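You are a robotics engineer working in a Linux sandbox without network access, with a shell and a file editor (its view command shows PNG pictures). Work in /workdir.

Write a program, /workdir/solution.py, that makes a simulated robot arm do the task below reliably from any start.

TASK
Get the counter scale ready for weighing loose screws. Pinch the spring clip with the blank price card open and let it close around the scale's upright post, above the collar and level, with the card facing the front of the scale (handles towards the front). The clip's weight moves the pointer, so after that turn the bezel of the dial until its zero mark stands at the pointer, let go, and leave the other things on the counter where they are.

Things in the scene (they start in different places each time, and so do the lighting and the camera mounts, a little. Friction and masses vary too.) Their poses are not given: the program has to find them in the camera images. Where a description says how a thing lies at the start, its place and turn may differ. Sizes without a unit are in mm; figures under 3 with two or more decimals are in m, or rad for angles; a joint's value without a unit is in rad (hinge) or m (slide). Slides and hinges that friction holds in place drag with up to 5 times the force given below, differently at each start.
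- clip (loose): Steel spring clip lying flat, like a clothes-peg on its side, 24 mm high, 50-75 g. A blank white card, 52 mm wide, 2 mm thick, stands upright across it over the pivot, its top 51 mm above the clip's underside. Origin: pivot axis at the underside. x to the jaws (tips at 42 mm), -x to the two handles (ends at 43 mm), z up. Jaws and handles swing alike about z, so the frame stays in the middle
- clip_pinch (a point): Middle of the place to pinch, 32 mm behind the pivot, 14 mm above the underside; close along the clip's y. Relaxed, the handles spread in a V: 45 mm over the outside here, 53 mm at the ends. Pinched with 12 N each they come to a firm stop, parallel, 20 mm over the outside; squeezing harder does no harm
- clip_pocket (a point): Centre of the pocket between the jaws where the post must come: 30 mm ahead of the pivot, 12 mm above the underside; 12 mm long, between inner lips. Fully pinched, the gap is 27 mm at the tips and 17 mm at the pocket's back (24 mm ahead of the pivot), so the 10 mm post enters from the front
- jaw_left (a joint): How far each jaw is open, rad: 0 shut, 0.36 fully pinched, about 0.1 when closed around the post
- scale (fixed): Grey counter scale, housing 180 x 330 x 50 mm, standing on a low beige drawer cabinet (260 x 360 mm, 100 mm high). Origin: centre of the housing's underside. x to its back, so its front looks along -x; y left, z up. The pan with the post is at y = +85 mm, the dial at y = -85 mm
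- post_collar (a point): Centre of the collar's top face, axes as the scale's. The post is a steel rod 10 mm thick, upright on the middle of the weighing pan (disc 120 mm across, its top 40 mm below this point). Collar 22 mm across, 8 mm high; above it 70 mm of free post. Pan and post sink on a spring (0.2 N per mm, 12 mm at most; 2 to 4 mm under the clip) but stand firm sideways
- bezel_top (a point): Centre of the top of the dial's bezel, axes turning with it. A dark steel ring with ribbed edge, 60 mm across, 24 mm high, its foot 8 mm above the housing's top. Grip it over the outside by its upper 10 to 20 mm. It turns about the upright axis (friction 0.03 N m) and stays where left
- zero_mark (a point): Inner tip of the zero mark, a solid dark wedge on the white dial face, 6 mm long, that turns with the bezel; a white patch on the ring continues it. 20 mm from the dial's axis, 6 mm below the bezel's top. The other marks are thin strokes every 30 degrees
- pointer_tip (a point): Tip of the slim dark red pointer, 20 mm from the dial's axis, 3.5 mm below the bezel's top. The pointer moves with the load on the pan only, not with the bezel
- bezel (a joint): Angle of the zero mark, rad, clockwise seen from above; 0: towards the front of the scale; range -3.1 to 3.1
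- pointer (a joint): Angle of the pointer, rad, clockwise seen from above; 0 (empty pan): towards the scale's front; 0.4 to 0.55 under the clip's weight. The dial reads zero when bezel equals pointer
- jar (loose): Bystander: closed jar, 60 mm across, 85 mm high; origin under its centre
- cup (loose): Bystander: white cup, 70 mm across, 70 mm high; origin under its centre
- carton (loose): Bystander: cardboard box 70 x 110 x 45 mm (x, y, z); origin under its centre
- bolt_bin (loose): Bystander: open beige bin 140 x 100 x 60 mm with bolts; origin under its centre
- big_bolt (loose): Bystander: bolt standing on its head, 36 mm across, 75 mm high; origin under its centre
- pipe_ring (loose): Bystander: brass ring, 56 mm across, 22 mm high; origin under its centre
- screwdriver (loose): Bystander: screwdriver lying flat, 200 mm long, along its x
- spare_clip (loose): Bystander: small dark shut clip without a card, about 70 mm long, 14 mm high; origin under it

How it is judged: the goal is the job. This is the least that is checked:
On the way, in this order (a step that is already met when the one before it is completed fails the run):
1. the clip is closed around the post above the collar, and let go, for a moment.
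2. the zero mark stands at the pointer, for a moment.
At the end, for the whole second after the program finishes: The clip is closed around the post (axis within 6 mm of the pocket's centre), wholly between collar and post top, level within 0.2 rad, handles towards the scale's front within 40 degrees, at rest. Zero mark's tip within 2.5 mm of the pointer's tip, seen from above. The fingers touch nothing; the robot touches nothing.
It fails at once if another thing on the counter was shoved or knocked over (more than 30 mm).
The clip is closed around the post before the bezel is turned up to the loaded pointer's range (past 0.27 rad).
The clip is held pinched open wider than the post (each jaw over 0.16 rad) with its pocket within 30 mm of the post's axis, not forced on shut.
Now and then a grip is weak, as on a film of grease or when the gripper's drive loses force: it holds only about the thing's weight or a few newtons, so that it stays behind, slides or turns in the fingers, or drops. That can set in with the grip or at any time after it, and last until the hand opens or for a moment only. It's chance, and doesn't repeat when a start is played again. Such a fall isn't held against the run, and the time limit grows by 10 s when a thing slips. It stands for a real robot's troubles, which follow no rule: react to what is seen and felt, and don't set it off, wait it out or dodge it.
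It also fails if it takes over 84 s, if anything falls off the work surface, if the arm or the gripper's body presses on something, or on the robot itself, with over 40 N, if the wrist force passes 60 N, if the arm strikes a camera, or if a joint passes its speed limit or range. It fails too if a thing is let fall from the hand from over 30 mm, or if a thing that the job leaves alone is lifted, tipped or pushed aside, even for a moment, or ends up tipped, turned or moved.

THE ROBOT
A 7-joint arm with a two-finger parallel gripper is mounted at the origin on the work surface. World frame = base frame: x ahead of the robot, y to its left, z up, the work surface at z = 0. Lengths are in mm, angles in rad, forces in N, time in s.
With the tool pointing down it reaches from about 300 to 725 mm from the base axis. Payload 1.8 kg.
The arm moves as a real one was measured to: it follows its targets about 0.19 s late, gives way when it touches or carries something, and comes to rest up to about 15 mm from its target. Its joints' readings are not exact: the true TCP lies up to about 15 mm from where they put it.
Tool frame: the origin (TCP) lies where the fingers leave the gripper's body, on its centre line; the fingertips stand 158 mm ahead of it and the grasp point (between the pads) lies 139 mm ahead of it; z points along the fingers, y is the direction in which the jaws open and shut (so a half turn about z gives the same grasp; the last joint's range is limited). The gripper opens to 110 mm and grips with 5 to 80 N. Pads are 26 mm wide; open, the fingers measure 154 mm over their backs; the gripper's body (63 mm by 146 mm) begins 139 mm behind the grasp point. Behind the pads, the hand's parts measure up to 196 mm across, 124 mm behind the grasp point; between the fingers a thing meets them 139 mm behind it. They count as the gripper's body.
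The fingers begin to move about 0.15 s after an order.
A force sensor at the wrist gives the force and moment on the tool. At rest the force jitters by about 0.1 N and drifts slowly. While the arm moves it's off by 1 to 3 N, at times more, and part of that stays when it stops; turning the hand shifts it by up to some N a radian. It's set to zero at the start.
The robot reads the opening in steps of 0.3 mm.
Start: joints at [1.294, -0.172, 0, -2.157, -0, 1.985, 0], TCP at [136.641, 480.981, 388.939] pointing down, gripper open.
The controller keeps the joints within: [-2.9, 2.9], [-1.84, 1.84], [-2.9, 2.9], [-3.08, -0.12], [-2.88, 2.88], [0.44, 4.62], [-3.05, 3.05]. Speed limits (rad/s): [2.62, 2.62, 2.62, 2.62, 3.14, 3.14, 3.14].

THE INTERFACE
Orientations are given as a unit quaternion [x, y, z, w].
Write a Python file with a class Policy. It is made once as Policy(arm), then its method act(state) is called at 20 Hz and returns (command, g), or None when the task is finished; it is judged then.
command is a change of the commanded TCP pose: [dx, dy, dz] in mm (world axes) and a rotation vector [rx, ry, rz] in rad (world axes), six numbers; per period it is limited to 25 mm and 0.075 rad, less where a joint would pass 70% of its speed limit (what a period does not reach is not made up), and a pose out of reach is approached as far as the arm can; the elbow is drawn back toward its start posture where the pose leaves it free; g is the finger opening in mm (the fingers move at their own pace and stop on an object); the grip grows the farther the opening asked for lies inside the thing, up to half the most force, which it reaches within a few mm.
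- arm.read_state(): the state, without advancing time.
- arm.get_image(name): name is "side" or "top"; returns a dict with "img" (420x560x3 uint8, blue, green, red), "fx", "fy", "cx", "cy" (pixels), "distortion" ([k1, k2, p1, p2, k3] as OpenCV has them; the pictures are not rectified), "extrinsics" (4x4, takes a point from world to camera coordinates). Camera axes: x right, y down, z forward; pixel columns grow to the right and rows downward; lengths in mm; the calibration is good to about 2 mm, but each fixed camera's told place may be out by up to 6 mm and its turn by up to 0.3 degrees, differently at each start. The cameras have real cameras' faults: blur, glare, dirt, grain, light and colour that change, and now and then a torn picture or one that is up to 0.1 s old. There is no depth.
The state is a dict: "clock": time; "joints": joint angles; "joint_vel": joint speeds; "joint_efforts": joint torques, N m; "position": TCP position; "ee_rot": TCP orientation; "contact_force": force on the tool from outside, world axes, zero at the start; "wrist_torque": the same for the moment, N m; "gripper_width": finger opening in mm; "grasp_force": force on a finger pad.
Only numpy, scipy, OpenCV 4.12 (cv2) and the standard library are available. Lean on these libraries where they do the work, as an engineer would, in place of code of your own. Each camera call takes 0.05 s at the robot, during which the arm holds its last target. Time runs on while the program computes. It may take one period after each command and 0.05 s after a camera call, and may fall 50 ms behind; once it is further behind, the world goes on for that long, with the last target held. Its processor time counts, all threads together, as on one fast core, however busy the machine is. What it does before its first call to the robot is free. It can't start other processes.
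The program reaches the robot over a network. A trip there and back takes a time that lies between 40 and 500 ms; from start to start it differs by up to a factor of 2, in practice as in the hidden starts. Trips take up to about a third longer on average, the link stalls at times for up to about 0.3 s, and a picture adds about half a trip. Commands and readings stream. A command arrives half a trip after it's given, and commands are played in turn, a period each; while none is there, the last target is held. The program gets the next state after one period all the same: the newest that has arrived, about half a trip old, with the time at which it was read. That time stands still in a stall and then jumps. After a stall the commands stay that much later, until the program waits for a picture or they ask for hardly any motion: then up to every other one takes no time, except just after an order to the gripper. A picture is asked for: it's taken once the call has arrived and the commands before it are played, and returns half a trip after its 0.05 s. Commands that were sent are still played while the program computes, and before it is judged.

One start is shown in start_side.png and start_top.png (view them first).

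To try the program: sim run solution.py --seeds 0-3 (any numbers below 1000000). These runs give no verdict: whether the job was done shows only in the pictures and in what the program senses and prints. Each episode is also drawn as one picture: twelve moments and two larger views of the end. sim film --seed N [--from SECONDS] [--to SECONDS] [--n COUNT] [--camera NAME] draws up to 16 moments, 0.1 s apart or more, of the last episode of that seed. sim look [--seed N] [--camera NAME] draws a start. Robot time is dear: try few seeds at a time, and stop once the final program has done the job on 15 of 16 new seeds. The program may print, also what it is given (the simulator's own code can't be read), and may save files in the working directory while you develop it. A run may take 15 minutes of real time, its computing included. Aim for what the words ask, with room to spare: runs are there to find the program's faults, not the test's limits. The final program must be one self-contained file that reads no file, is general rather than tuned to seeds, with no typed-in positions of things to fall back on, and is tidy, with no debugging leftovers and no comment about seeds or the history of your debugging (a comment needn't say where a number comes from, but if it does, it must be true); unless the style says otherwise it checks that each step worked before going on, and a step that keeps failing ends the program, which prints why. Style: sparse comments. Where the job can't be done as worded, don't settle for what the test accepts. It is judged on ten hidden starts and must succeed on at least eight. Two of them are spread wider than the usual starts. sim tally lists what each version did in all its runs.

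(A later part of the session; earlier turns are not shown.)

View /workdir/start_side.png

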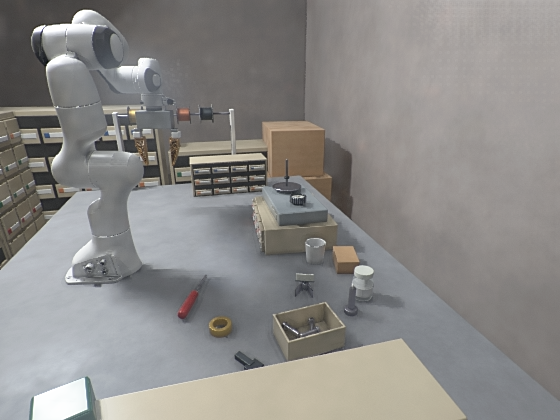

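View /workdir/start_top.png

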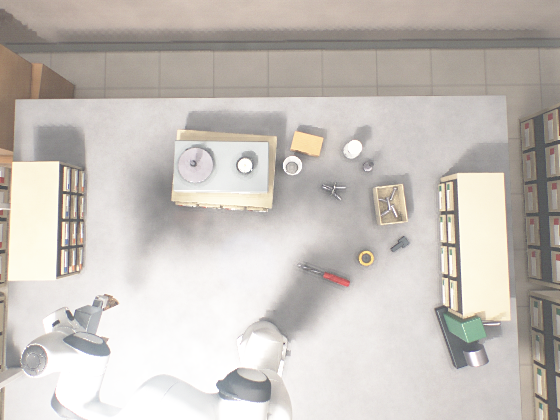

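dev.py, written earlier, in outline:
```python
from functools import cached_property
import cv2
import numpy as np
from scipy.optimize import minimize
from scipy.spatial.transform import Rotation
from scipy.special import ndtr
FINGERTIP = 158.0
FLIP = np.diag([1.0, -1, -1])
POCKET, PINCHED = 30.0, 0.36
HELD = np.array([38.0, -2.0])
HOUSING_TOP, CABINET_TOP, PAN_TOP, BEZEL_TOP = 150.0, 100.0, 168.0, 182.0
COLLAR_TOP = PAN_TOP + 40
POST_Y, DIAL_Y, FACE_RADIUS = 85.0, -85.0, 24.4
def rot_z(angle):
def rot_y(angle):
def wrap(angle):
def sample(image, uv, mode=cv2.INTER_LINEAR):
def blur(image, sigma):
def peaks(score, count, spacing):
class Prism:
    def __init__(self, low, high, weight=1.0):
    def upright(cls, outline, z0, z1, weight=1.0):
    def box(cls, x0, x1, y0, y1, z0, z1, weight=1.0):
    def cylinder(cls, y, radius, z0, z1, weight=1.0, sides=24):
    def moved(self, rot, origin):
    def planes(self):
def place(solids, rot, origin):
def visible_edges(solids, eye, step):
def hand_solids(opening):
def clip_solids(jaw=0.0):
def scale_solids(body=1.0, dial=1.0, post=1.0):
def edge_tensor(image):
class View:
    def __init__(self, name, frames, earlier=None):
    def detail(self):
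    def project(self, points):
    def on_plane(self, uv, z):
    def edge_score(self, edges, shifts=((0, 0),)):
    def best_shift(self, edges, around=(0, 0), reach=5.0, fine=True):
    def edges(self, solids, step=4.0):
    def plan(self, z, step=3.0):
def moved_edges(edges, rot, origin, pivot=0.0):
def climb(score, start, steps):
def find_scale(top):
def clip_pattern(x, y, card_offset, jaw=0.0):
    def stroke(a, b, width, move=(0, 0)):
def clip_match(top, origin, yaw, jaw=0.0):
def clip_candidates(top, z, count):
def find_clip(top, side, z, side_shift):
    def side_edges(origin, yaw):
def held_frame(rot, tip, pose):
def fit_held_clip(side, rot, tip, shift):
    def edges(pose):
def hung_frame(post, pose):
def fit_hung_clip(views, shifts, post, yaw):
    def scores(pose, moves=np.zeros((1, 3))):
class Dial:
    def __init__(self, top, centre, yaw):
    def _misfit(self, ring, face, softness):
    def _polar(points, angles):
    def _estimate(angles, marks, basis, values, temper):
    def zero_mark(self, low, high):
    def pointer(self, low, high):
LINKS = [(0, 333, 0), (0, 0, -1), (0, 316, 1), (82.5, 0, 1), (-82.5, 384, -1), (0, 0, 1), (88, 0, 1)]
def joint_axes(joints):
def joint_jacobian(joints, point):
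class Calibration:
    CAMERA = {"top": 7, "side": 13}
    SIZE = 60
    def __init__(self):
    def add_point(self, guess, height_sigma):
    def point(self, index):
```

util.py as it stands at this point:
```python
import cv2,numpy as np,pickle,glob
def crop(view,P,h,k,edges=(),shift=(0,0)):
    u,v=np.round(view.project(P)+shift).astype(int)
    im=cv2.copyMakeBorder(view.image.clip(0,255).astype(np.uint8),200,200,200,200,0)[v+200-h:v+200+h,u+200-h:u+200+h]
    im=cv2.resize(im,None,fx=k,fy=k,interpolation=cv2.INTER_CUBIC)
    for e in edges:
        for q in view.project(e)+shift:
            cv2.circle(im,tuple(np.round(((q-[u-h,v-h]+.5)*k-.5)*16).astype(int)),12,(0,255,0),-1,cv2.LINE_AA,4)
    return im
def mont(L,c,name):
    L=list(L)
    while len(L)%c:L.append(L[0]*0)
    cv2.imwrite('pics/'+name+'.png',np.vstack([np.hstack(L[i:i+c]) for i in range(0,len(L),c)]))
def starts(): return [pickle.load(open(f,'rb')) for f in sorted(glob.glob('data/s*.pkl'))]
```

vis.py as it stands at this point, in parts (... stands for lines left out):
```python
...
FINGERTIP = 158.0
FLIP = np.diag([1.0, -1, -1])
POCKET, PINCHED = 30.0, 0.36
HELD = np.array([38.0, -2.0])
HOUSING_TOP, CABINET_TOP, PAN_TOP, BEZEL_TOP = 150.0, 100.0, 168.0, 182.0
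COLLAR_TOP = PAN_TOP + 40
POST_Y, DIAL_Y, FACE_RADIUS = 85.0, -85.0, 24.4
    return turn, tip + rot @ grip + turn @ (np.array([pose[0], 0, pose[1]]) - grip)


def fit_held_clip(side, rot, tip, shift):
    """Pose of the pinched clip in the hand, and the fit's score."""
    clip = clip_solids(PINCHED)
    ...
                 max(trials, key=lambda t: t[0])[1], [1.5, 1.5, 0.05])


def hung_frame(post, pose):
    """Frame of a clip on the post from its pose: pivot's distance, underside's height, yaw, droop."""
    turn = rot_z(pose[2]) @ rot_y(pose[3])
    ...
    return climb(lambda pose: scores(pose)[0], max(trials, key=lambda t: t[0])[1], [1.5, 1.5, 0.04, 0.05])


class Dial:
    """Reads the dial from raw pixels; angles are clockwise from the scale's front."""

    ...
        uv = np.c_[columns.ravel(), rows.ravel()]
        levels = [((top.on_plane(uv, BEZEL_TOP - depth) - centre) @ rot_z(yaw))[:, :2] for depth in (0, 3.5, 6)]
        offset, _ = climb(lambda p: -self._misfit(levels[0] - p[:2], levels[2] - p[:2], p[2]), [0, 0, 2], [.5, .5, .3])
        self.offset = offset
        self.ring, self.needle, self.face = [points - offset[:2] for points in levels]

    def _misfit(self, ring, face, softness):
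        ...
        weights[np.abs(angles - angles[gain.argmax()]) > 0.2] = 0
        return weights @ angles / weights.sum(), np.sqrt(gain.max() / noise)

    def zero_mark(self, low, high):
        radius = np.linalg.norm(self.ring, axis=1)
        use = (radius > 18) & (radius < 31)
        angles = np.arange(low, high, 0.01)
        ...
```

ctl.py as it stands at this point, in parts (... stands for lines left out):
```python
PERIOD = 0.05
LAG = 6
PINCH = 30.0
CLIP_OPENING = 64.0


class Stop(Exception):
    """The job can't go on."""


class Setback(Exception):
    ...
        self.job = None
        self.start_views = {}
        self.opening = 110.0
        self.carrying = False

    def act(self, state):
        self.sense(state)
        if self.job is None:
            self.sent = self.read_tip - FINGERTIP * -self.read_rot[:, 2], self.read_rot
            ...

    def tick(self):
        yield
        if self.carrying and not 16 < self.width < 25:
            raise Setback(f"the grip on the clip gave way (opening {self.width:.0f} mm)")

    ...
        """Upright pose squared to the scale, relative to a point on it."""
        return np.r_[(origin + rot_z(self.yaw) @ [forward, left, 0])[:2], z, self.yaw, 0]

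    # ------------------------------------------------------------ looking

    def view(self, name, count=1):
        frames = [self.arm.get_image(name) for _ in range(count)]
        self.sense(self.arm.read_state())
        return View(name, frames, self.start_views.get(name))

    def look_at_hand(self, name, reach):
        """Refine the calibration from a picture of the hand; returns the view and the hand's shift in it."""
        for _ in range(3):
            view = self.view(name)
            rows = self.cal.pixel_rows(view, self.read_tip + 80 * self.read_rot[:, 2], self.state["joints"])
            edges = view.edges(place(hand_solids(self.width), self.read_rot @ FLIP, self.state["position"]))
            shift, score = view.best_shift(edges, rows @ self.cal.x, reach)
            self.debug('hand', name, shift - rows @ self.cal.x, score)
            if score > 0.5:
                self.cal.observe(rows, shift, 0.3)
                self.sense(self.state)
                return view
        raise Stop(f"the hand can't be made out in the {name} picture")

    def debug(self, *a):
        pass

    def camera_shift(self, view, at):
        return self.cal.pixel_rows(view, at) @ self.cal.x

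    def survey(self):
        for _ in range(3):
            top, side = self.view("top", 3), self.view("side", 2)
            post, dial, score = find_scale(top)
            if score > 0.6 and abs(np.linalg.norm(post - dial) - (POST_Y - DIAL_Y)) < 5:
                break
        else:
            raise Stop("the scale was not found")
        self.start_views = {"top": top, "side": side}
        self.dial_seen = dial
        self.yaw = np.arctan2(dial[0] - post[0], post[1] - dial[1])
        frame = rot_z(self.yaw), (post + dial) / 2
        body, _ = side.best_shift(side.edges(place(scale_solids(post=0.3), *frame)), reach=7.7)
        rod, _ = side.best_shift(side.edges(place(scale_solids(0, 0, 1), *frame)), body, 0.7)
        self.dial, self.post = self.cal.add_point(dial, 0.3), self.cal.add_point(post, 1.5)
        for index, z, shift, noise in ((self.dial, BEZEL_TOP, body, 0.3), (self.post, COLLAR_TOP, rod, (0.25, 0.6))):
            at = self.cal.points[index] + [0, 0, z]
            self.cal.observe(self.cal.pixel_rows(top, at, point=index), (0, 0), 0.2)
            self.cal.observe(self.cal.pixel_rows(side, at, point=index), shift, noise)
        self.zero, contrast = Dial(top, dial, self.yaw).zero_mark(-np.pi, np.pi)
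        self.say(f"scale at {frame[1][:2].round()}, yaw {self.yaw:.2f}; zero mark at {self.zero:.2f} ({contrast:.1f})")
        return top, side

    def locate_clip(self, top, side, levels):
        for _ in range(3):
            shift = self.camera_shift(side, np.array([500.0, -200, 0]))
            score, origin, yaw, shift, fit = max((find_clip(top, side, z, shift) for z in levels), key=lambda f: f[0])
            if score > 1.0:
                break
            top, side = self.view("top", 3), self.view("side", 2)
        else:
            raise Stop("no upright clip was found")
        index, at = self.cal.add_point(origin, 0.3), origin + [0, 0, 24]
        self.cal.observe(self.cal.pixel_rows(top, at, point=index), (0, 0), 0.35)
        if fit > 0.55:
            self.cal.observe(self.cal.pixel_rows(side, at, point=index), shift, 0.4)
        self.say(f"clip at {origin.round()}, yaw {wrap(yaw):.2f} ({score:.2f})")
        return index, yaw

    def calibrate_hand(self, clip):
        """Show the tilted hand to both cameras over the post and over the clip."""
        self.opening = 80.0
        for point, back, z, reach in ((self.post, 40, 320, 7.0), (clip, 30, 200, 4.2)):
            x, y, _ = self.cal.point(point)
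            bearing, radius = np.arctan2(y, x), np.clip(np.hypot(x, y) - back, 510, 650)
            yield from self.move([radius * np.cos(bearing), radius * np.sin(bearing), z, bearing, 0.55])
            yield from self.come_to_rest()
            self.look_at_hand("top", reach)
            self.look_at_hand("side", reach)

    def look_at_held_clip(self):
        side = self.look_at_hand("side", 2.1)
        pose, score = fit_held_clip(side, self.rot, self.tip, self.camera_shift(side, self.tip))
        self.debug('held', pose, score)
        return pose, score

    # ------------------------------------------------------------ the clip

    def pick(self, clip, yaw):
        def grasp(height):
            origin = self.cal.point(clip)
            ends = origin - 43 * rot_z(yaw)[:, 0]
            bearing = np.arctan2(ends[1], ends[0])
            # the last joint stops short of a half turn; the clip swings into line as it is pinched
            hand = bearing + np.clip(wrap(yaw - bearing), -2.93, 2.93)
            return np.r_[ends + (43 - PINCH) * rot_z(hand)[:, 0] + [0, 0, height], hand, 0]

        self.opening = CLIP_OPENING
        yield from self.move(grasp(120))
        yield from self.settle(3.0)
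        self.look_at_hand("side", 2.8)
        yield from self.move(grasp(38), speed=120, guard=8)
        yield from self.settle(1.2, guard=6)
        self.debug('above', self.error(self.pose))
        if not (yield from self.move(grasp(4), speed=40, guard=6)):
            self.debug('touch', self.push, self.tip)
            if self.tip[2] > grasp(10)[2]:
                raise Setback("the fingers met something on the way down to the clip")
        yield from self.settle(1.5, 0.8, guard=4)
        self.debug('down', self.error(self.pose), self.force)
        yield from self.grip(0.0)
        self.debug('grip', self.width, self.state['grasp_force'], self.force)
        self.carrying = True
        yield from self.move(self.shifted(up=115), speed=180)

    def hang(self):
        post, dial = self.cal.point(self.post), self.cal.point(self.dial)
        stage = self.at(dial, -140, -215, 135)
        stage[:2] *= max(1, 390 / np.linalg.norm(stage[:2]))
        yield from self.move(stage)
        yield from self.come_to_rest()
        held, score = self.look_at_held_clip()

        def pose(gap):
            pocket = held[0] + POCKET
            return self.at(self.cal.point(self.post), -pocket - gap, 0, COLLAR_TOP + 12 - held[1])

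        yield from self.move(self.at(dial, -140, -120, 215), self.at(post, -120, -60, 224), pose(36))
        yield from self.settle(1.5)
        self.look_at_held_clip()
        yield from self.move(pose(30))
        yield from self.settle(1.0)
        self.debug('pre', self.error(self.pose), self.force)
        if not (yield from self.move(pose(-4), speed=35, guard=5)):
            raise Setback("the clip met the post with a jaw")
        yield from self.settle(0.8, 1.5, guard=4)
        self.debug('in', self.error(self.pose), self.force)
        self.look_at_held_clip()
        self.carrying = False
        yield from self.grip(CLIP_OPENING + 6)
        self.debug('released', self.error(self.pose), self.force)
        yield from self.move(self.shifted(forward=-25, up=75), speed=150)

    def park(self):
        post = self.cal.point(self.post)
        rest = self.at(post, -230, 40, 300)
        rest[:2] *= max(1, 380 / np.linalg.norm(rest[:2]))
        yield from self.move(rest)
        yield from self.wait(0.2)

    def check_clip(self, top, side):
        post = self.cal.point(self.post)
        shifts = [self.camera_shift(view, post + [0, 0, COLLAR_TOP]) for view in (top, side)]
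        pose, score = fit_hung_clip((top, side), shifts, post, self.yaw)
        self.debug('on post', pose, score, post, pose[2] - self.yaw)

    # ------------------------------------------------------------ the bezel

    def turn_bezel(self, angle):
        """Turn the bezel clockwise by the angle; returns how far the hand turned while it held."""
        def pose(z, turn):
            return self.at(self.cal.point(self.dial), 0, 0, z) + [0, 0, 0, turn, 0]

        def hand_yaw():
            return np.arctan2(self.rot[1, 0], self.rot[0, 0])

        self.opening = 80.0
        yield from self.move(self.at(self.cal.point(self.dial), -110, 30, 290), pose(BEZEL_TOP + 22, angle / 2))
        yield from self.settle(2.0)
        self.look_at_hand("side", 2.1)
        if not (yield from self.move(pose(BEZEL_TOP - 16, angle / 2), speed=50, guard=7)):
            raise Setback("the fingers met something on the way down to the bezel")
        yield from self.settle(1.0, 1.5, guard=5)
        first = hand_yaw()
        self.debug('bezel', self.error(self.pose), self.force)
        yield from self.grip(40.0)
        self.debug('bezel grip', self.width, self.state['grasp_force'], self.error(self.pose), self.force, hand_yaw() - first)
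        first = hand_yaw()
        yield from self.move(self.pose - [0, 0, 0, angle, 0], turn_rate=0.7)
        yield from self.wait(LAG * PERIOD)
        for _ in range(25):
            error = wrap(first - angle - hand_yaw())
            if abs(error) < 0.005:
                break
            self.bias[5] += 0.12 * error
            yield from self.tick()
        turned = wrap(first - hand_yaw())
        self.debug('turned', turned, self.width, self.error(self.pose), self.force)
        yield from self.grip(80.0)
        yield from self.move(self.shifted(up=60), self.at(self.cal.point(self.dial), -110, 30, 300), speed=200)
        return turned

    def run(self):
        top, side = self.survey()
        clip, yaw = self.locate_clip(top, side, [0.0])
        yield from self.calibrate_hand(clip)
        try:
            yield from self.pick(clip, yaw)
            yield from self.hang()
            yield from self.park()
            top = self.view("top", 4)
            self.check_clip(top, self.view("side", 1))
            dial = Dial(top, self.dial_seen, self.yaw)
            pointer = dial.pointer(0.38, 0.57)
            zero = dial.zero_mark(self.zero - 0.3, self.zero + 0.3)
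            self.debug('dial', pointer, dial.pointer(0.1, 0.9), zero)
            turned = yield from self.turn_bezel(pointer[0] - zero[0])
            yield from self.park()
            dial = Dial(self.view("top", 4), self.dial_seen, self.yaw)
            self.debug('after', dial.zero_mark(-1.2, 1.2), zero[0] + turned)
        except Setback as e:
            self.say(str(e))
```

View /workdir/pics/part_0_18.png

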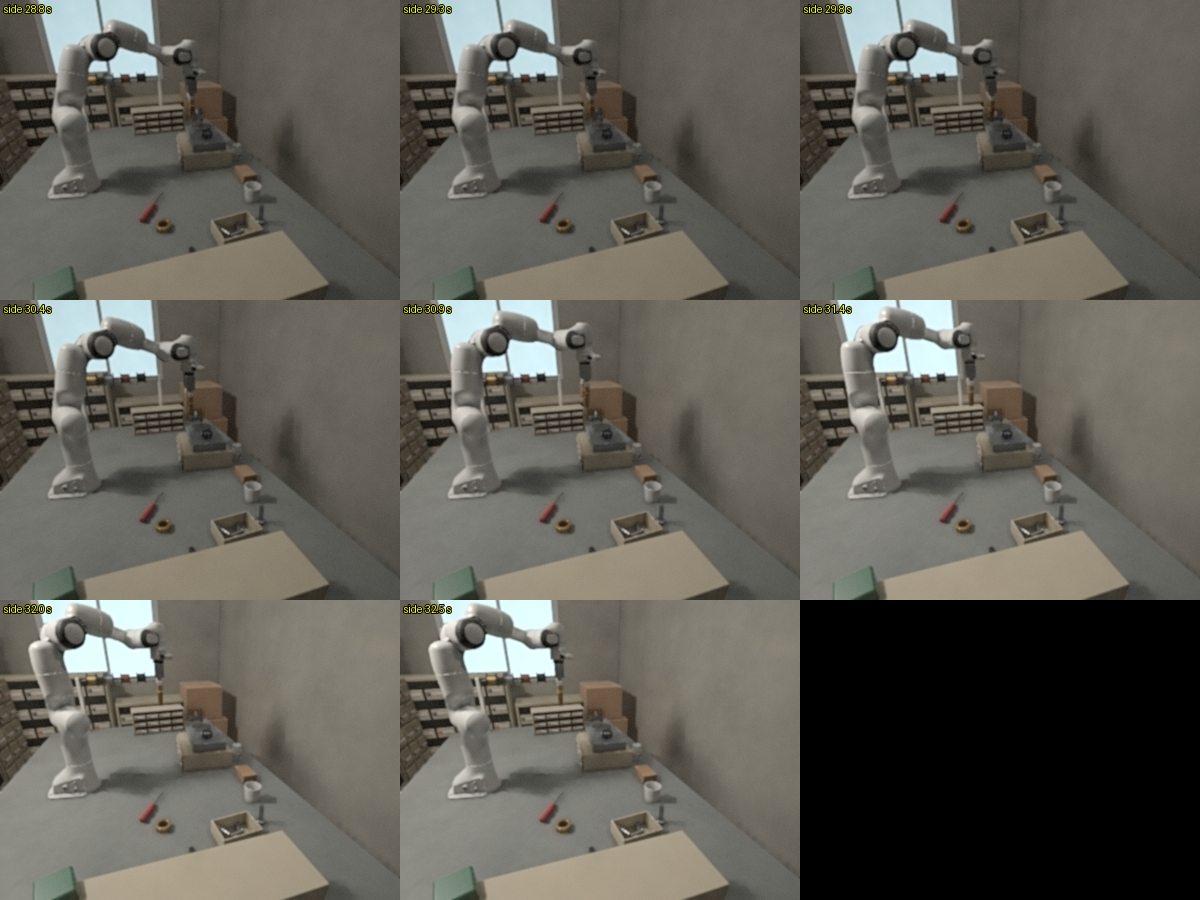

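```bash
cd /workdir; python3 - <<'E'
s=open('vis.py').read()
a=s.index("def fit_held_clip");b=s.index("def hung_frame")
s=s[:a]+'''def fit_held_clip(side, rot, tip, shift, start, reach):
    """The best level and the best drooping pose of the pinched clip in the hand, each with its score."""
    clip = clip_solids(PINCHED)
    fingers = [Prism(s.low, s.high, 0.0).moved(rot @ FLIP, tip + FINGERTIP * rot[:, 2])
               for s in hand_solids(18)[1::2]]
    moves = np.mgrid[-reach:reach + 0.1:0.75, -reach / 2:reach / 2 + 0.1:0.75].reshape(2, -1).T

    def fit(droop):
        turn, origin = held_frame(rot, tip, (*start, droop))
        shifts = shift + side.project(origin + moves @ turn[:, ::2].T) - side.project(origin)
        scores = side.edge_score(side.edges(place(clip, turn, origin) + fingers, 3.0), shifts)
        return scores.max(), np.r_[start + moves[scores.argmax()], droop]

    return [max(map(fit, droops), key=lambda t: t[0]) for droops in ((0, 0.05, 0.1), np.arange(0.2, 1.75, 0.1))]


'''+s[b:]
s=s.replace("HELD = np.array([38.0, -2.0])\n","")
s=s.replace("class Dial:",'''def free_spot(top, wanted, blocked):
    """A clear place on the counter, as near the wanted one as may be."""
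    grid = top.plan(0.0, 5.0)
    plan = blur(sample(top.image, top.project(grid)), 1.0)
    slope = np.hypot(cv2.Sobel(plan, -1, 1, 0), cv2.Sobel(plan, -1, 0, 1)).max(2)
    clear = (slope < max(4 * np.median(slope), 0.3 * np.median(plan))) & ~blocked(grid)
    room = 5 * cv2.distanceTransform(clear.astype(np.uint8), cv2.DIST_L2, 5)
    merit = room.clip(0, 100) - 0.15 * np.linalg.norm(grid - wanted, axis=2)
    merit[np.abs(np.linalg.norm(grid, axis=2) - 500) > 105] = -np.inf
    return grid.reshape(-1, 3)[merit.argmax()]


class Dial:''')
s=s.replace('''    def zero_mark(self, low, high):
''','''    def zero_mark(self, expected, spread):
        """Angle and contrast of the zero mark; a glint elsewhere on the ring must clearly outshine it to count."""
        near = self._mark_between(expected - spread, expected + spread)
        anywhere = self._mark_between(-np.pi, np.pi)
        return near if near[1] > 0.65 * anywhere[1] and abs(near[0] - anywhere[0]) > 0.3 else anywhere

    def _mark_between(self, low, high):
''')
s=s.replace("        self.offset = offset\n","")
open('vis.py','w').write(s)

s=open('ctl.py').read()
a=s.index("    # ------------------------------------------------------------ looking")
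s=s[:a]+'''    # ------------------------------------------------------------ looking

    def view(self, name, count=1):
        frames = [self.arm.get_image(name) for _ in range(count)]
        self.sense(self.arm.read_state())
        return View(name, frames, self.start_views.get(name))

    def camera_shift(self, view, at):
        return self.cal.pixel_rows(view, at) @ self.cal.x

    def look_at_hand(self, view, reach, noise=0.3):
        """Refine the calibration from a picture of the hand; False if it can't be made out."""
        rows = self.cal.pixel_rows(view, self.read_tip + 80 * self.read_rot[:, 2], self.state["joints"])
        edges = view.edges(place(hand_solids(self.width), self.read_rot @ FLIP, self.state["position"]))
        shift, score = view.best_shift(edges, rows @ self.cal.x, reach)
        self.debug('hand', view.name, shift - rows @ self.cal.x, score)
        if score < 0.42:
            return False
        self.cal.observe(rows, shift, noise)
        self.sense(self.state)
        return True

    def debug(self, *a):
        pass

    def survey(self):
        for _ in range(3):
            top, side = self.view("top", 3), self.view("side", 2)
            post, dial, score = find_scale(top)
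            if score > 0.6 and abs(np.linalg.norm(post - dial) - (POST_Y - DIAL_Y)) < 5:
                break
        else:
            raise Stop("the scale was not found")
        self.start_views = {"top": top, "side": side}
        self.dial_seen = dial
        self.yaw = np.arctan2(dial[0] - post[0], post[1] - dial[1])
        rot, origin = rot_z(self.yaw), (post + dial) / 2
        body, _ = side.best_shift(side.edges(place(scale_solids(post=0.3), rot, origin)), reach=7.7)
        rod, _ = side.best_shift(side.edges(place(scale_solids(0, 0, 1), rot, origin)), body, 0.7)
        self.dial, self.post = self.cal.add_point(dial, 0.3), self.cal.add_point(post, 1.5)
        for index, z, shift, noise in ((self.dial, BEZEL_TOP, body, 0.3), (self.post, COLLAR_TOP, rod, (0.25, 0.6))):
            at = self.cal.points[index] + [0, 0, z]
            self.cal.observe(self.cal.pixel_rows(top, at, point=index), (0, 0), 0.2)
            self.cal.observe(self.cal.pixel_rows(side, at, point=index), shift, noise)
        self.spot = free_spot(top, dial + rot @ [-125, -215, 0],
                              lambda points: (np.abs((points - origin) @ rot)[..., :2] < [145, 190]).all(-1))
        self.say(f"scale at {origin[:2].round()}, yaw {self.yaw:.2f}")
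        return top, side

    def locate_clip(self, top, side, levels):
        """Index of the clip's origin among the calibration's points, and its yaw; None if it is not seen."""
        shift = self.camera_shift(side, self.cal.point(self.dial) - [0, 200, 0])
        score, origin, yaw, shift, fit = max((find_clip(top, side, z, shift) for z in levels), key=lambda f: f[0])
        self.debug('clip', origin, yaw, score, fit)
        if score < 0.95:
            return None
        index, at = self.cal.add_point(origin, 0.3), origin + [0, 0, 24]
        self.cal.observe(self.cal.pixel_rows(top, at, point=index), (0, 0), 0.35)
        if fit > 0.55:
            self.cal.observe(self.cal.pixel_rows(side, at, point=index), shift, 0.4)
        self.say(f"clip at {origin.round()}, yaw {wrap(yaw):.2f}")
        return index, yaw

    def calibrate_hand(self, clip):
        """Show the tilted hand to both cameras over the post and over the clip."""
        self.opening = 80.0
        for point, z, reach in ((self.post, 320, 7.0), (clip, 200, 4.9)):
            x, y, _ = self.cal.point(point)
            bearing, radius = np.arctan2(y, x), np.clip(np.hypot(x, y) - 40, 510, 640)
            missing = ["top", "side"]
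            for turn, rise in ((0, 0), (-0.15, 30), (0.15, 50)):
                yield from self.move(np.r_[rot_z(bearing + turn) @ [radius, 0, z + rise], bearing + turn, 0.55])
                yield from self.come_to_rest()
                missing = [name for name in missing if not self.look_at_hand(self.view(name), reach)]
                if not missing:
                    break
            else:
                raise Stop(f"the hand can't be made out in the {missing[0]} picture")

    def look_at_held_clip(self, side, start, reach):
        """The clip's place in the hand (forward, up), unless it is seen to droop."""
        (level, pose), (droop, low) = fit_held_clip(side, self.rot, self.tip, self.camera_shift(side, self.tip),
                                                    start, reach)
        self.debug('held', pose, level, low, droop)
        if droop > max(0.25, level + 0.06):
            raise Setback(f"the clip has turned in the fingers by {low[2]:.1f} rad")
        return pose if level > 0.3 else np.r_[start, 0]

    def look_at_hung_clip(self, top, side):
        """The clip's pose on the post, or None if it isn't there."""
        post = self.cal.point(self.post)
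        shifts = [self.camera_shift(view, post + [0, 0, COLLAR_TOP]) for view in (top, side)]
        pose, score = fit_hung_clip((top, side), shifts, post, self.yaw)
        self.debug('on post', pose, score, post, pose[2] - self.yaw)
        return pose if score > 0.25 else None

    # ------------------------------------------------------------ the clip

    def pick(self, clip, yaw):
        def grasp(height):
            ends = self.cal.point(clip) - 43 * rot_z(yaw)[:, 0]
            bearing = np.arctan2(ends[1], ends[0])
            # the last joint stops short of a half turn; the clip swings into line as it is pinched
            hand = bearing + np.clip(wrap(yaw - bearing), -2.93, 2.93)
            return np.r_[ends + (43 - PINCH) * rot_z(hand)[:, 0] + [0, 0, height], hand, 0]

        self.opening = CLIP_OPENING
        above = grasp(120)
        if self.pose[2] > 250:
            yield from self.move(np.r_[above[:2], max(SAFE_HEIGHT, above[2]), above[3:]], above)
        else:
            yield from self.move(above)
        yield from self.settle(4.0)
        self.look_at_hand(self.view("side"), 2.8)
        if not (yield from self.move(grasp(38), speed=120, guard=8)):
            raise Setback("the fingers met something over the clip")
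        yield from self.settle(1.5, guard=6)
        self.debug('above', self.error(self.pose))
        if not (yield from self.move(grasp(GRIP_HEIGHT), speed=45, guard=6)):
            self.debug('touch', self.push, self.tip)
            if self.tip[2] > grasp(10)[2]:
                raise Setback("the fingers met something on the way down to the clip")
        yield from self.settle(2.0, 0.8, guard=4)
        self.debug('down', self.error(self.pose), self.force)
        yield from self.grip(0.0)
        self.debug('grip', self.width, self.state['grasp_force'], self.force)
        if not PINCHED_WIDTH[0] < self.width < PINCHED_WIDTH[1]:
            raise Setback(f"the handles did not close to their stop (opening {self.width:.0f} mm)")
        self.carrying = True
        self.set_down_at = self.pose if self.pose[2] < 30 else None
        yield from self.move(self.shifted(up=155 if self.pose[2] < 100 else 120), speed=220)
        self.set_down_at = None

    def hang(self):
        stage = self.at(self.spot, -20, 0, 125)
        yield from self.move(np.r_[stage[:2], self.pose[2], stage[3:]], stage)
        yield from self.come_to_rest()
        side = self.view("side", 2)
        self.look_at_hand(side, 2.1)
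        held = self.look_at_held_clip(side, HELD, 12)

        def pose(gap, left=0.0):
            # the opening handles draw the clip back a little before its jaws meet the post
            pocket = held[0] + POCKET - 3
            return self.at(self.cal.point(self.post), -pocket - gap, left, COLLAR_TOP + 17 - held[1] + pocket * held[2])

        yield from self.move(self.shifted(up=90), pose(65, -90), pose(34))
        yield from self.settle(2.0)
        side = self.view("side")
        self.look_at_hand(side, 1.4, (0.3, 0.8))
        self.look_at_held_clip(side, held[:2], 3)
        self.debug('pre', self.error(self.pose), self.force)
        left = 0.0
        for _ in range(3):
            torque = np.array(self.state["wrist_torque"])
            if (yield from self.move(pose(27, left), pose(2, left), speed=35, guard=5)):
                break
            self.debug('bump', self.push, self.state["wrist_torque"] - torque, self.tip - pose(0)[:3])
            left = {0.0: 7.0, 7.0: -7.0}.get(left, 0.0)
            yield from self.move(pose(34, left), speed=80)
            yield from self.settle(2.0)
        else:
            raise Setback("the jaws keep meeting the post")
        self.pose = pose(0, left)
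        yield from self.settle(1.2, 1.5, guard=4)
        self.debug('in', self.error(self.pose), self.force)
        self.look_at_held_clip(self.view("side"), held[:2], 3)
        yield from self.release()
        self.debug('released', self.error(self.pose), self.force)
        yield from self.move(self.shifted(forward=-25, up=80), speed=200)

    def release(self):
        """Open slowly, so that the spring keeps the handles against the pads until the jaws have shut."""
        self.carrying = False
        for self.opening in np.arange(self.width, 50, 1.6):
            yield from self.tick()
        yield from self.grip(CLIP_OPENING + 2)

    def let_go(self):
        """After a setback: leave the clip somewhere safe if it is still held, and lift the open hand."""
        held, self.carrying = self.carrying and self.width > 8, False
        self.pose = np.r_[self.tip, self.pose[3:]]
        to_post = (self.cal.point(self.post) - self.tip) @ rot_z(self.pose[3])
        at_post = self.tip[2] > PAN_TOP and np.hypot(*to_post[:2]) < 130
        shut_on_post = at_post and to_post[0] < HELD[0] + 40 and self.width > 28
        if held and not shut_on_post:
            rest = self.set_down_at
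            if rest is None:
                rest = self.at(self.spot, -40, 0, GRIP_HEIGHT)
                if at_post:
                    yield from self.move(self.shifted(forward=-35, up=10), self.shifted(forward=-70, up=55), speed=150)
                yield from self.move(np.r_[rest[:2], self.pose[2], rest[3:]])
            yield from self.lay_down(rest)
        yield from self.release()
        yield from self.move(self.shifted(up=100), speed=200)

    def lay_down(self, rest):
        """Come down drawing backwards, which levels a clip that hangs from the fingers."""
        arc = [rest + np.r_[rot_z(rest[3]) @ [forward, 0, up], 0, 0] for forward, up in ((30, 85), (2, 55), (-8, 25), (-8, 0))]
        if self.pose[2] > arc[0][2]:
            yield from self.move(arc[0], speed=200)
            yield from self.come_to_rest()
        yield from self.move(*[pose for pose in arc[:-1] if pose[2] < self.pose[2]], arc[-1], speed=70, guard=15)

    def park(self, clear_counter=False):
        """Take the arm out of the cameras' view of the scale, or of the whole counter."""
        rest = self.at(self.cal.point(self.post), -230, 40, SAFE_HEIGHT)
        rest[:2] *= max(1, 380 / np.linalg.norm(rest[:2]))
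        if clear_counter:
            rest = np.r_[rot_z(1.25) @ [480, 0, SAFE_HEIGHT], 0.8, 0]
        rise = [np.r_[self.pose[:2], SAFE_HEIGHT, self.pose[3:]]] if self.pose[2] < 280 else []
        yield from self.move(*rise, rest)
        yield from self.wait(0.2)

    def mount_clip(self, clip):
        """Hang the clip and confirm it; returns the top view that did so."""
        for _ in range(4):
            try:
                yield from self.pick(*clip)
                yield from self.hang()
                yield from self.park()
            except Setback as reason:
                self.say(reason)
                yield from self.let_go()
                yield from self.park(clear_counter=True)
            top, side = self.view("top", 4), self.view("side", 2)
            pose = self.look_at_hung_clip(top, side)
            if pose is None:
                self.say("the clip is not on the post")
                clip = yield from self.search_clip(top, side)
                continue
            self.say(f"clip on the post: pivot {pose[0]:.1f} mm from it, {pose[1] - COLLAR_TOP:.0f} mm over the collar, "
                     f"turned {pose[2] - self.yaw:.2f}, drooping {pose[3]:.2f}")
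            if abs(pose[0] - POCKET) < 6.5 and pose[1] > COLLAR_TOP - 10 and abs(pose[2] - self.yaw) < 0.5 and abs(pose[3]) < 0.17:
                return top
            clip = self.cal.add_point(hung_frame(self.cal.point(self.post), pose)[1], 0.3), pose[2]
        raise Stop("the clip would not stay on the post")

    def search_clip(self, top, side):
        for _ in range(2):
            clip = self.locate_clip(top, side, [0.0]) or self.locate_clip(top, side, [CABINET_TOP, HOUSING_TOP, PAN_TOP - 3])
            if clip:
                return clip
            yield from self.park(clear_counter=True)
            top, side = self.view("top", 3), self.view("side", 2)
        raise Stop("the clip is not seen lying flat anywhere")

    # ------------------------------------------------------------ the bezel

    def turn_bezel(self, angle):
        """Turn the bezel clockwise by the angle; returns how far the hand turned while it held."""
        def pose(z, turn):
            return self.at(self.cal.point(self.dial), 0, 0, z) + [0, 0, 0, turn, 0]

        def hand_yaw():
            return np.arctan2(self.rot[1, 0], self.rot[0, 0])

        self.opening = 80.0
        entry = self.at(self.cal.point(self.dial), -90, 30, 290)
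        yield from self.move(entry, pose(BEZEL_TOP + 18, angle / 2))
        yield from self.settle(2.0, guard=8)
        self.look_at_hand(self.view("side"), 1.4, (0.3, 0.6))
        turned = 0.0
        if (yield from self.move(pose(BEZEL_TOP - 15, angle / 2), speed=55, guard=7)):
            yield from self.settle(1.5, 1.0, guard=5)
            self.debug('bezel', self.error(self.pose), self.force)
            yield from self.grip(40.0)
            self.debug('bezel grip', self.width, self.state['grasp_force'], self.error(self.pose), self.force)
            if abs(self.width - 59) < 6:
                first = hand_yaw()
                yield from self.move(self.pose - [0, 0, 0, angle, 0], turn_rate=0.8)
                yield from self.wait(LAG * PERIOD)
                for _ in range(25):
                    error = wrap(first - angle - hand_yaw())
                    if abs(error) < 0.006:
                        break
                    self.bias[5] += 0.12 * error
                    yield from self.tick()
                turned = angle + wrap(first - angle - hand_yaw())
                self.debug('turned', turned, self.width, self.error(self.pose), self.force)
            yield from self.grip(80.0)
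        yield from self.move(self.shifted(up=50), entry, speed=250)
        return turned

    def zero_dial(self, top):
        dial = Dial(top, self.dial_seen, self.yaw)
        pointer, contrast = dial.pointer(0.38, 0.58)
        if contrast < 2.5:
            pointer = 0.475
        readings = [dial.zero_mark(-0.6, 0.8)[0]]
        self.debug('dial', pointer, dial.pointer(0.1, 0.9), dial.zero_mark(-0.6, 0.8))
        self.say(f"pointer at {pointer:.3f}, zero mark at {readings[0]:.3f}")
        for _ in range(4):
            turned = yield from self.turn_bezel(pointer - np.mean(readings))
            yield from self.park()
            readings = [reading + turned for reading in readings]
            top = self.view("top", 4)
            seen, _ = Dial(top, self.dial_seen, self.yaw).zero_mark(np.mean(readings), 0.3)
            self.debug('after', seen, _, readings)
            # earlier readings still count unless the bezel slipped in the fingers
            readings = readings + [seen] if abs(seen - np.mean(readings)) < 0.13 else [seen]
            self.say(f"turned {turned:.3f}, zero mark seen at {seen:.3f}")
            if abs(np.mean(readings) - pointer) < 0.035:
                return top
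        raise Stop("the zero mark would not come to the pointer")

    def run(self):
        clip = yield from self.search_clip(*self.survey())
        yield from self.calibrate_hand(clip[0])
        top = yield from self.mount_clip(clip)
        top = yield from self.zero_dial(top)
        if self.look_at_hung_clip(top, self.view("side", 2)) is None:
            raise Stop("the clip is no longer on the post")
        self.say("done")
'''
s=s.replace("CLIP_OPENING = 64.0\n","CLIP_OPENING = 64.0\nGRIP_HEIGHT = 6.0\nSAFE_HEIGHT = 310.0\nPINCHED_WIDTH = 13.0, 24.0\nHELD = np.array([37.0, -2.0])\n")
s=s.replace("not 16 < self.width < 25","not PINCHED_WIDTH[0] < self.width < PINCHED_WIDTH[1]")
s=s.replace("        self.carrying = False\n\n    def act","        self.carrying = False\n        self.set_down_at = None\n\n    def act")
s=s.replace("SIZE = 60","SIZE = 49")
open('ctl.py','w').write(s)
E
cat > v4.py <<'E'
import sys; from dev import *; from util import *
np.set_printoptions(suppress=True,linewidth=200)
def load(f): return pickle.load(open(f,'rb'))
def last(F,k,n,c): return [g[1] for g in F[:k] if g[0]==n][-c:]
if __name__=='__main__':
  L=[]
  for f in sys.argv[1:]:
    d=load(f);F=d['frames'];bt=View('top',[g[1] for g in F[:3]]);bs=View('side',[g[1] for g in F[3:5]]);c=Calibration()
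    for t,k,a,tip,rot,x in d['notes']:
        if a[0]=='held':
            v=View('side',[F[k-1][1]],bs);sh=c.pixel_rows(v,tip)@x;p=a[1] if a[2]>a[4] else a[3]
            e=v.edges(place(clip_solids(.36),*held_frame(rot,tip,p)),8)[0]
            L+=[crop(v,tip+rot@[30,0,0],26,5,[e],sh)]
        if a[0]=='on post' and t<d['notes'][-1][0]:
            V=[View('top',last(F,k,'top',4),bt),View('side',last(F,k,'side',2),bs)];post=a[3]
            S=[c.pixel_rows(v,post+[0,0,208])@x for v in V];p=a[1]
            L+=[crop(v,post+[-20,0,230],26,5,[v.edges(place(clip_solids(.1),*hung_frame(post,p)),9)[0]],sh) for v,sh in zip(V,S)]
        if a[0] in('after','dial'):
            v=View('top',last(F,k,'top',4));L+=[crop(v,d['dial']+[0,0,182],13,10)]
  mont(L,7,'a')
E
cat vis.py ctl.py devtail.py > dev.py; mv runs/* old/
cat > t8.py <<'E'
from dev import *; from util import *
L=[]
for n,d in enumerate(starts()):
    top=View('top',d['top']);post,dial,sc=find_scale(top);yaw=np.arctan2(dial[0]-post[0],post[1]-dial[1]);rot=rot_z(yaw);o=(post+dial)/2
    p=free_spot(top,dial+rot@[-125,-215,0],lambda P:(np.abs((P-o)@rot)[...,:2]<[145,190]).all(-1))
    L.append(crop(top,np.array([480,-50,0.]),110,2,[np.linspace(p-[70,0,0],p+[70,0,0],30)])[:360,:360+80])
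mont(L,4,'b')
E
python3 t8.py; sed 's/^GRIP_HEIGHT = 6.0/GRIP_HEIGHT = -6.0/' dev.py > dev_touch.py; sim run dev_touch.py --seeds 17 ; sim run dev.py --seeds 15-16;
```

View /workdir/pics/b.png

```text
seed 17: ran (47.17 s, 2.64 s of it while the program computed)
  peaks (forces smoothed over 0.04 s; joint_speed as a share of its limit): {'wrist_N': 8.54, 'joint_speed': 0.64}
  printed:
      0.9 s  scale at [599. 169.], yaw -0.02
      0.9 clip [545.63, -392.86, 0.0] 1.441 1.459 0.788
      0.9 s  clip at [ 546. -393.    0.], yaw 1.44
      5.3 hand top [-0.85, 3.8] 0.807
      5.6 hand side [-0.7, -0.7] 0.612
      9.5 hand top [-1.0, 0.55] 0.561
      9.7 hand side [-0.15, -0.15] 0.576
     13.0 hand side [-0.15, -1.0] 0.741
     14.4 above [-0.68, 0.9, 0.49, -0.0, -0.0, -0.01]
     15.8 touch [-1.78, 1.54, 12.62] [547.66, -428.91, 4.35]
     16.1 down [-0.24, 0.22, 1.55, 0.0, 0.0, 0.0] [-1.45, 1.24, 5.58]
     16.8 grip 16.864 39.998 [-0.16, 0.06, 1.49]
     20.3 hand side [0.25, -0.6] 0.556
     20.3 held [28.75, 1.75, 0.0] 0.376 [32.5, 2.5, 0.2] 0.287
     24.9 hand side [-0.3, -0.4] 0.319
     24.9 held [31.0, 1.75, 0.05] 0.29 [29.5, 3.25, 0.2] 0.269
     24.9 pre [-0.97, -1.6, -0.08, -0.0, -0.01, 0.01] [0.97, -0.38, -0.07]
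     27.6 in [-0.2, -0.43, -0.0, -0.0, 0.0, 0.0] [0.75, -0.2, -0.59]
     27.8 held [28.75, 0.25, 0.05] 0.35 [28.75, 1.75, 0.2] 0.365
     29.7 released [-2.24, 0.7, -1.27, 0.0, 0.0, -0.0] [0.9, -0.5, 0.21]
     32.7 on post [30.3, 206.19, -0.08, -0.03] 0.472 [609.83, 247.89, -0.21] -0.058
     32.7 s  clip on the post: pivot 30.3 mm from it, -2 mm over the collar, turned -0.06, drooping -0.03
     32.7 dial 0.486 [0.49, 15.49] [-0.88, 11.04]
     32.7 s  pointer at 0.486, zero mark at -0.876
     35.5 hand side [-0.15, 0.4] 0.583
     37.8 bezel [0.16, -1.42, 1.08, -0.01, -0.0, -0.01] [0.27, 0.08, 0.21]
     38.3 bezel grip 57.12 39.966 [-2.05, 0.39, 1.79, -0.01, 0.0, 0.0] [-1.27, -1.09, 2.73]
     41.0 turned 1.356 57.12 [-2.04, 2.82, 1.81, 0.0, 0.0, -0.0] [-1.92, -2.41, 1.8]
     44.9 after 0.512 13.198 [0.48]
     44.9 s  turned 1.356, zero mark seen at 0.512
     45.4 on post [30.35, 206.77, -0.08, -0.04] 0.462 [609.98, 248.07, -0.2] -0.059
     45.4 s  done
    runs/r224017_21475.pkl [ 0.0033 -0.0061  0.0023 -0.0065  0.003  -0.0096 -0.    ]
seed 17 drawn, picture: /workdir/pics/film_29_17.png
1 run
seed 15: ran (48.44 s, 2.26 s of it while the program computed)
  peaks (forces smoothed over 0.04 s; joint_speed as a share of its limit): {'wrist_N': 7.01, 'joint_speed': 0.4}
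  printed:
      0.9 s  scale at [606.  97.], yaw -0.16
      0.9 clip [445.97, -140.62, 0.0] 5.844 1.589 0.881
      0.9 s  clip at [ 446. -141.    0.], yaw -0.44
      5.2 hand top [-1.1, 2.25] 0.685
      5.5 hand side [0.15, -0.15] 0.814
      8.0 hand top [-0.55, 0.15] 0.797
      8.2 hand side [0.0, 0.3] 0.658
     11.7 hand side [0.85, -1.1] 0.714
     15.0 above [-0.72, -0.13, 2.83, -0.0, -0.0, 0.0]
     17.0 down [0.17, 0.1, -1.41, 0.0, 0.0, 0.0] [0.17, -1.02, 0.6]
     17.6 grip 16.32 39.963 [-0.02, -1.06, 0.57]
     20.4 hand side [0.15, -0.85] 0.795
     20.4 held [36.25, -3.5, 0.0] 0.601 [34.75, 2.5, 0.2] 0.35
     24.5 hand side [-0.55, -0.7] 0.462
     24.5 held [34.0, -4.25, 0.0] 0.427 [33.25, -2.0, 0.2] 0.237
     24.5 pre [1.12, -0.4, -0.82, 0.0, -0.01, 0.01] [0.47, -0.73, -0.41]
     27.9 in [-3.38, -0.13, 0.72, 0.0, 0.0, -0.0] [0.17, -0.96, -0.24]
     28.1 held [34.75, -5.0, 0.0] 0.493 [36.25, -2.0, 0.2] 0.41
     30.0 released [-1.92, 0.34, 0.12, 0.01, -0.0, -0.0] [0.18, -0.9, 0.41]
     32.9 on post [32.5, 206.56, -0.19, -0.08] 0.422 [622.16, 178.44, 0.09] -0.038
     32.9 s  clip on the post: pivot 32.5 mm from it, -1 mm over the collar, turned -0.04, drooping -0.08
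     32.9 dial 0.479 [0.48, 11.84] [-0.43, 11.56]
     32.9 s  pointer at 0.479, zero mark at -0.426
     37.4 hand side [0.4, 0.3] 0.822
     39.6 bezel [-0.43, 0.11, 0.62, 0.0, 0.0, 0.0] [0.46, -0.33, 0.21]
     40.1 bezel grip 57.12 40.397 [-3.97, 2.51, 0.41, 0.01, 0.01, 0.0] [-1.71, -1.02, 2.0]
     42.5 turned 0.901 57.12 [-3.79, 3.95, 0.42, 0.01, 0.01, -0.0] [-3.26, -1.94, 2.23]
     46.2 after 0.477 11.937 [0.475]
     46.2 s  turned 0.901, zero mark seen at 0.477
     46.6 on post [32.87, 207.28, -0.18, -0.08] 0.423 [622.16, 178.31, 0.12] -0.028
     46.6 s  done
    runs/r224109_23408.pkl [ 0.0037 -0.0044  0.002  -0.0054  0.0037 -0.006  -0.    ]
seed 16: ran (49.46 s, 2.25 s of it while the program computed)
  peaks (forces smoothed over 0.04 s; joint_speed as a share of its limit): {'wrist_N': 5.77, 'joint_speed': 0.55}
  printed:
      1.0 s  scale at [586. 134.], yaw -0.01
      1.0 clip [509.72, -332.34, 0.0] 3.592 1.483 0.962
      1.0 s  clip at [ 510. -332.    0.], yaw -2.69
      5.2 hand top [0.85, 2.4] 0.583
      5.3 hand side [-0.3, -0.3] 0.868
      9.0 hand top [-0.7, -0.85] 0.741
      9.2 hand side [0.15, 0.3] 0.818
     12.4 hand side [0.15, -0.7] 0.808
     15.2 above [-0.75, -0.41, 0.31, -0.0, 0.0, 0.01]
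     17.4 down [0.04, 0.11, -0.91, 0.0, 0.0, -0.0] [0.52, 2.05, 0.32]
     17.9 grip 16.592 39.949 [0.85, 1.84, 0.04]
     22.4 hand side [0.0, -0.7] 0.615
     22.4 held [40.75, -2.0, 0.0] 0.717 [36.25, 3.25, 0.2] 0.487
     26.3 hand side [0.0, 0.15] 0.638
     26.3 held [40.0, -2.0, 0.0] 0.344 [39.25, -3.5, 1.5] 0.229
     26.3 pre [-0.7, 0.59, -0.58, 0.01, -0.0, 0.01] [-1.17, 0.79, -0.59]
     29.0 in [0.0, -0.22, 0.12, -0.0, -0.0, -0.0] [-1.33, 0.85, -0.64]
     29.1 held [38.5, -0.5, 0.1] 0.447 [39.25, -0.5, 0.2] 0.28
     30.8 released [-1.86, 0.66, -0.92, 0.0, 0.0, -0.0] [-1.53, 0.63, 0.23]
     33.4 on post [32.1, 219.23, -0.01, -0.03] 0.452 [591.19, 224.77, 0.2] -0.001
     33.4 s  clip on the post: pivot 32.1 mm from it, 11 mm over the collar, turned -0.00, drooping -0.03
     33.4 dial 0.528 [0.53, 10.35] [-0.85, 14.39]
     33.4 s  pointer at 0.528, zero mark at -0.853
     37.9 hand side [0.15, 0.15] 0.728
     40.2 bezel [0.41, 0.07, 0.99, 0.0, 0.0, 0.0] [-0.61, 0.3, -0.09]
     40.8 bezel grip 57.12 40.067 [-2.87, 1.03, 0.53, 0.0, 0.01, -0.0] [-3.12, -0.03, 2.67]
     43.5 turned 1.377 57.12 [-2.96, 4.04, 0.53, 0.01, 0.01, -0.0] [-5.47, -0.16, 1.63]
     47.4 after 0.544 11.953 [0.524]
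     47.4 s  turned 1.377, zero mark seen at 0.544
     47.8 on post [32.27, 219.18, -0.01, -0.02] 0.454 [591.17, 224.73, 0.21] -0.006
     47.8 s  done
    runs/r224114_23407.pkl [ 0.0031 -0.0036  0.0024 -0.0064  0.0016 -0.0063 -0.    ]
seed 15 drawn, picture: /workdir/pics/film_31_15.png
seed 16 drawn, picture: /workdir/pics/film_31_16.png
2 run
```

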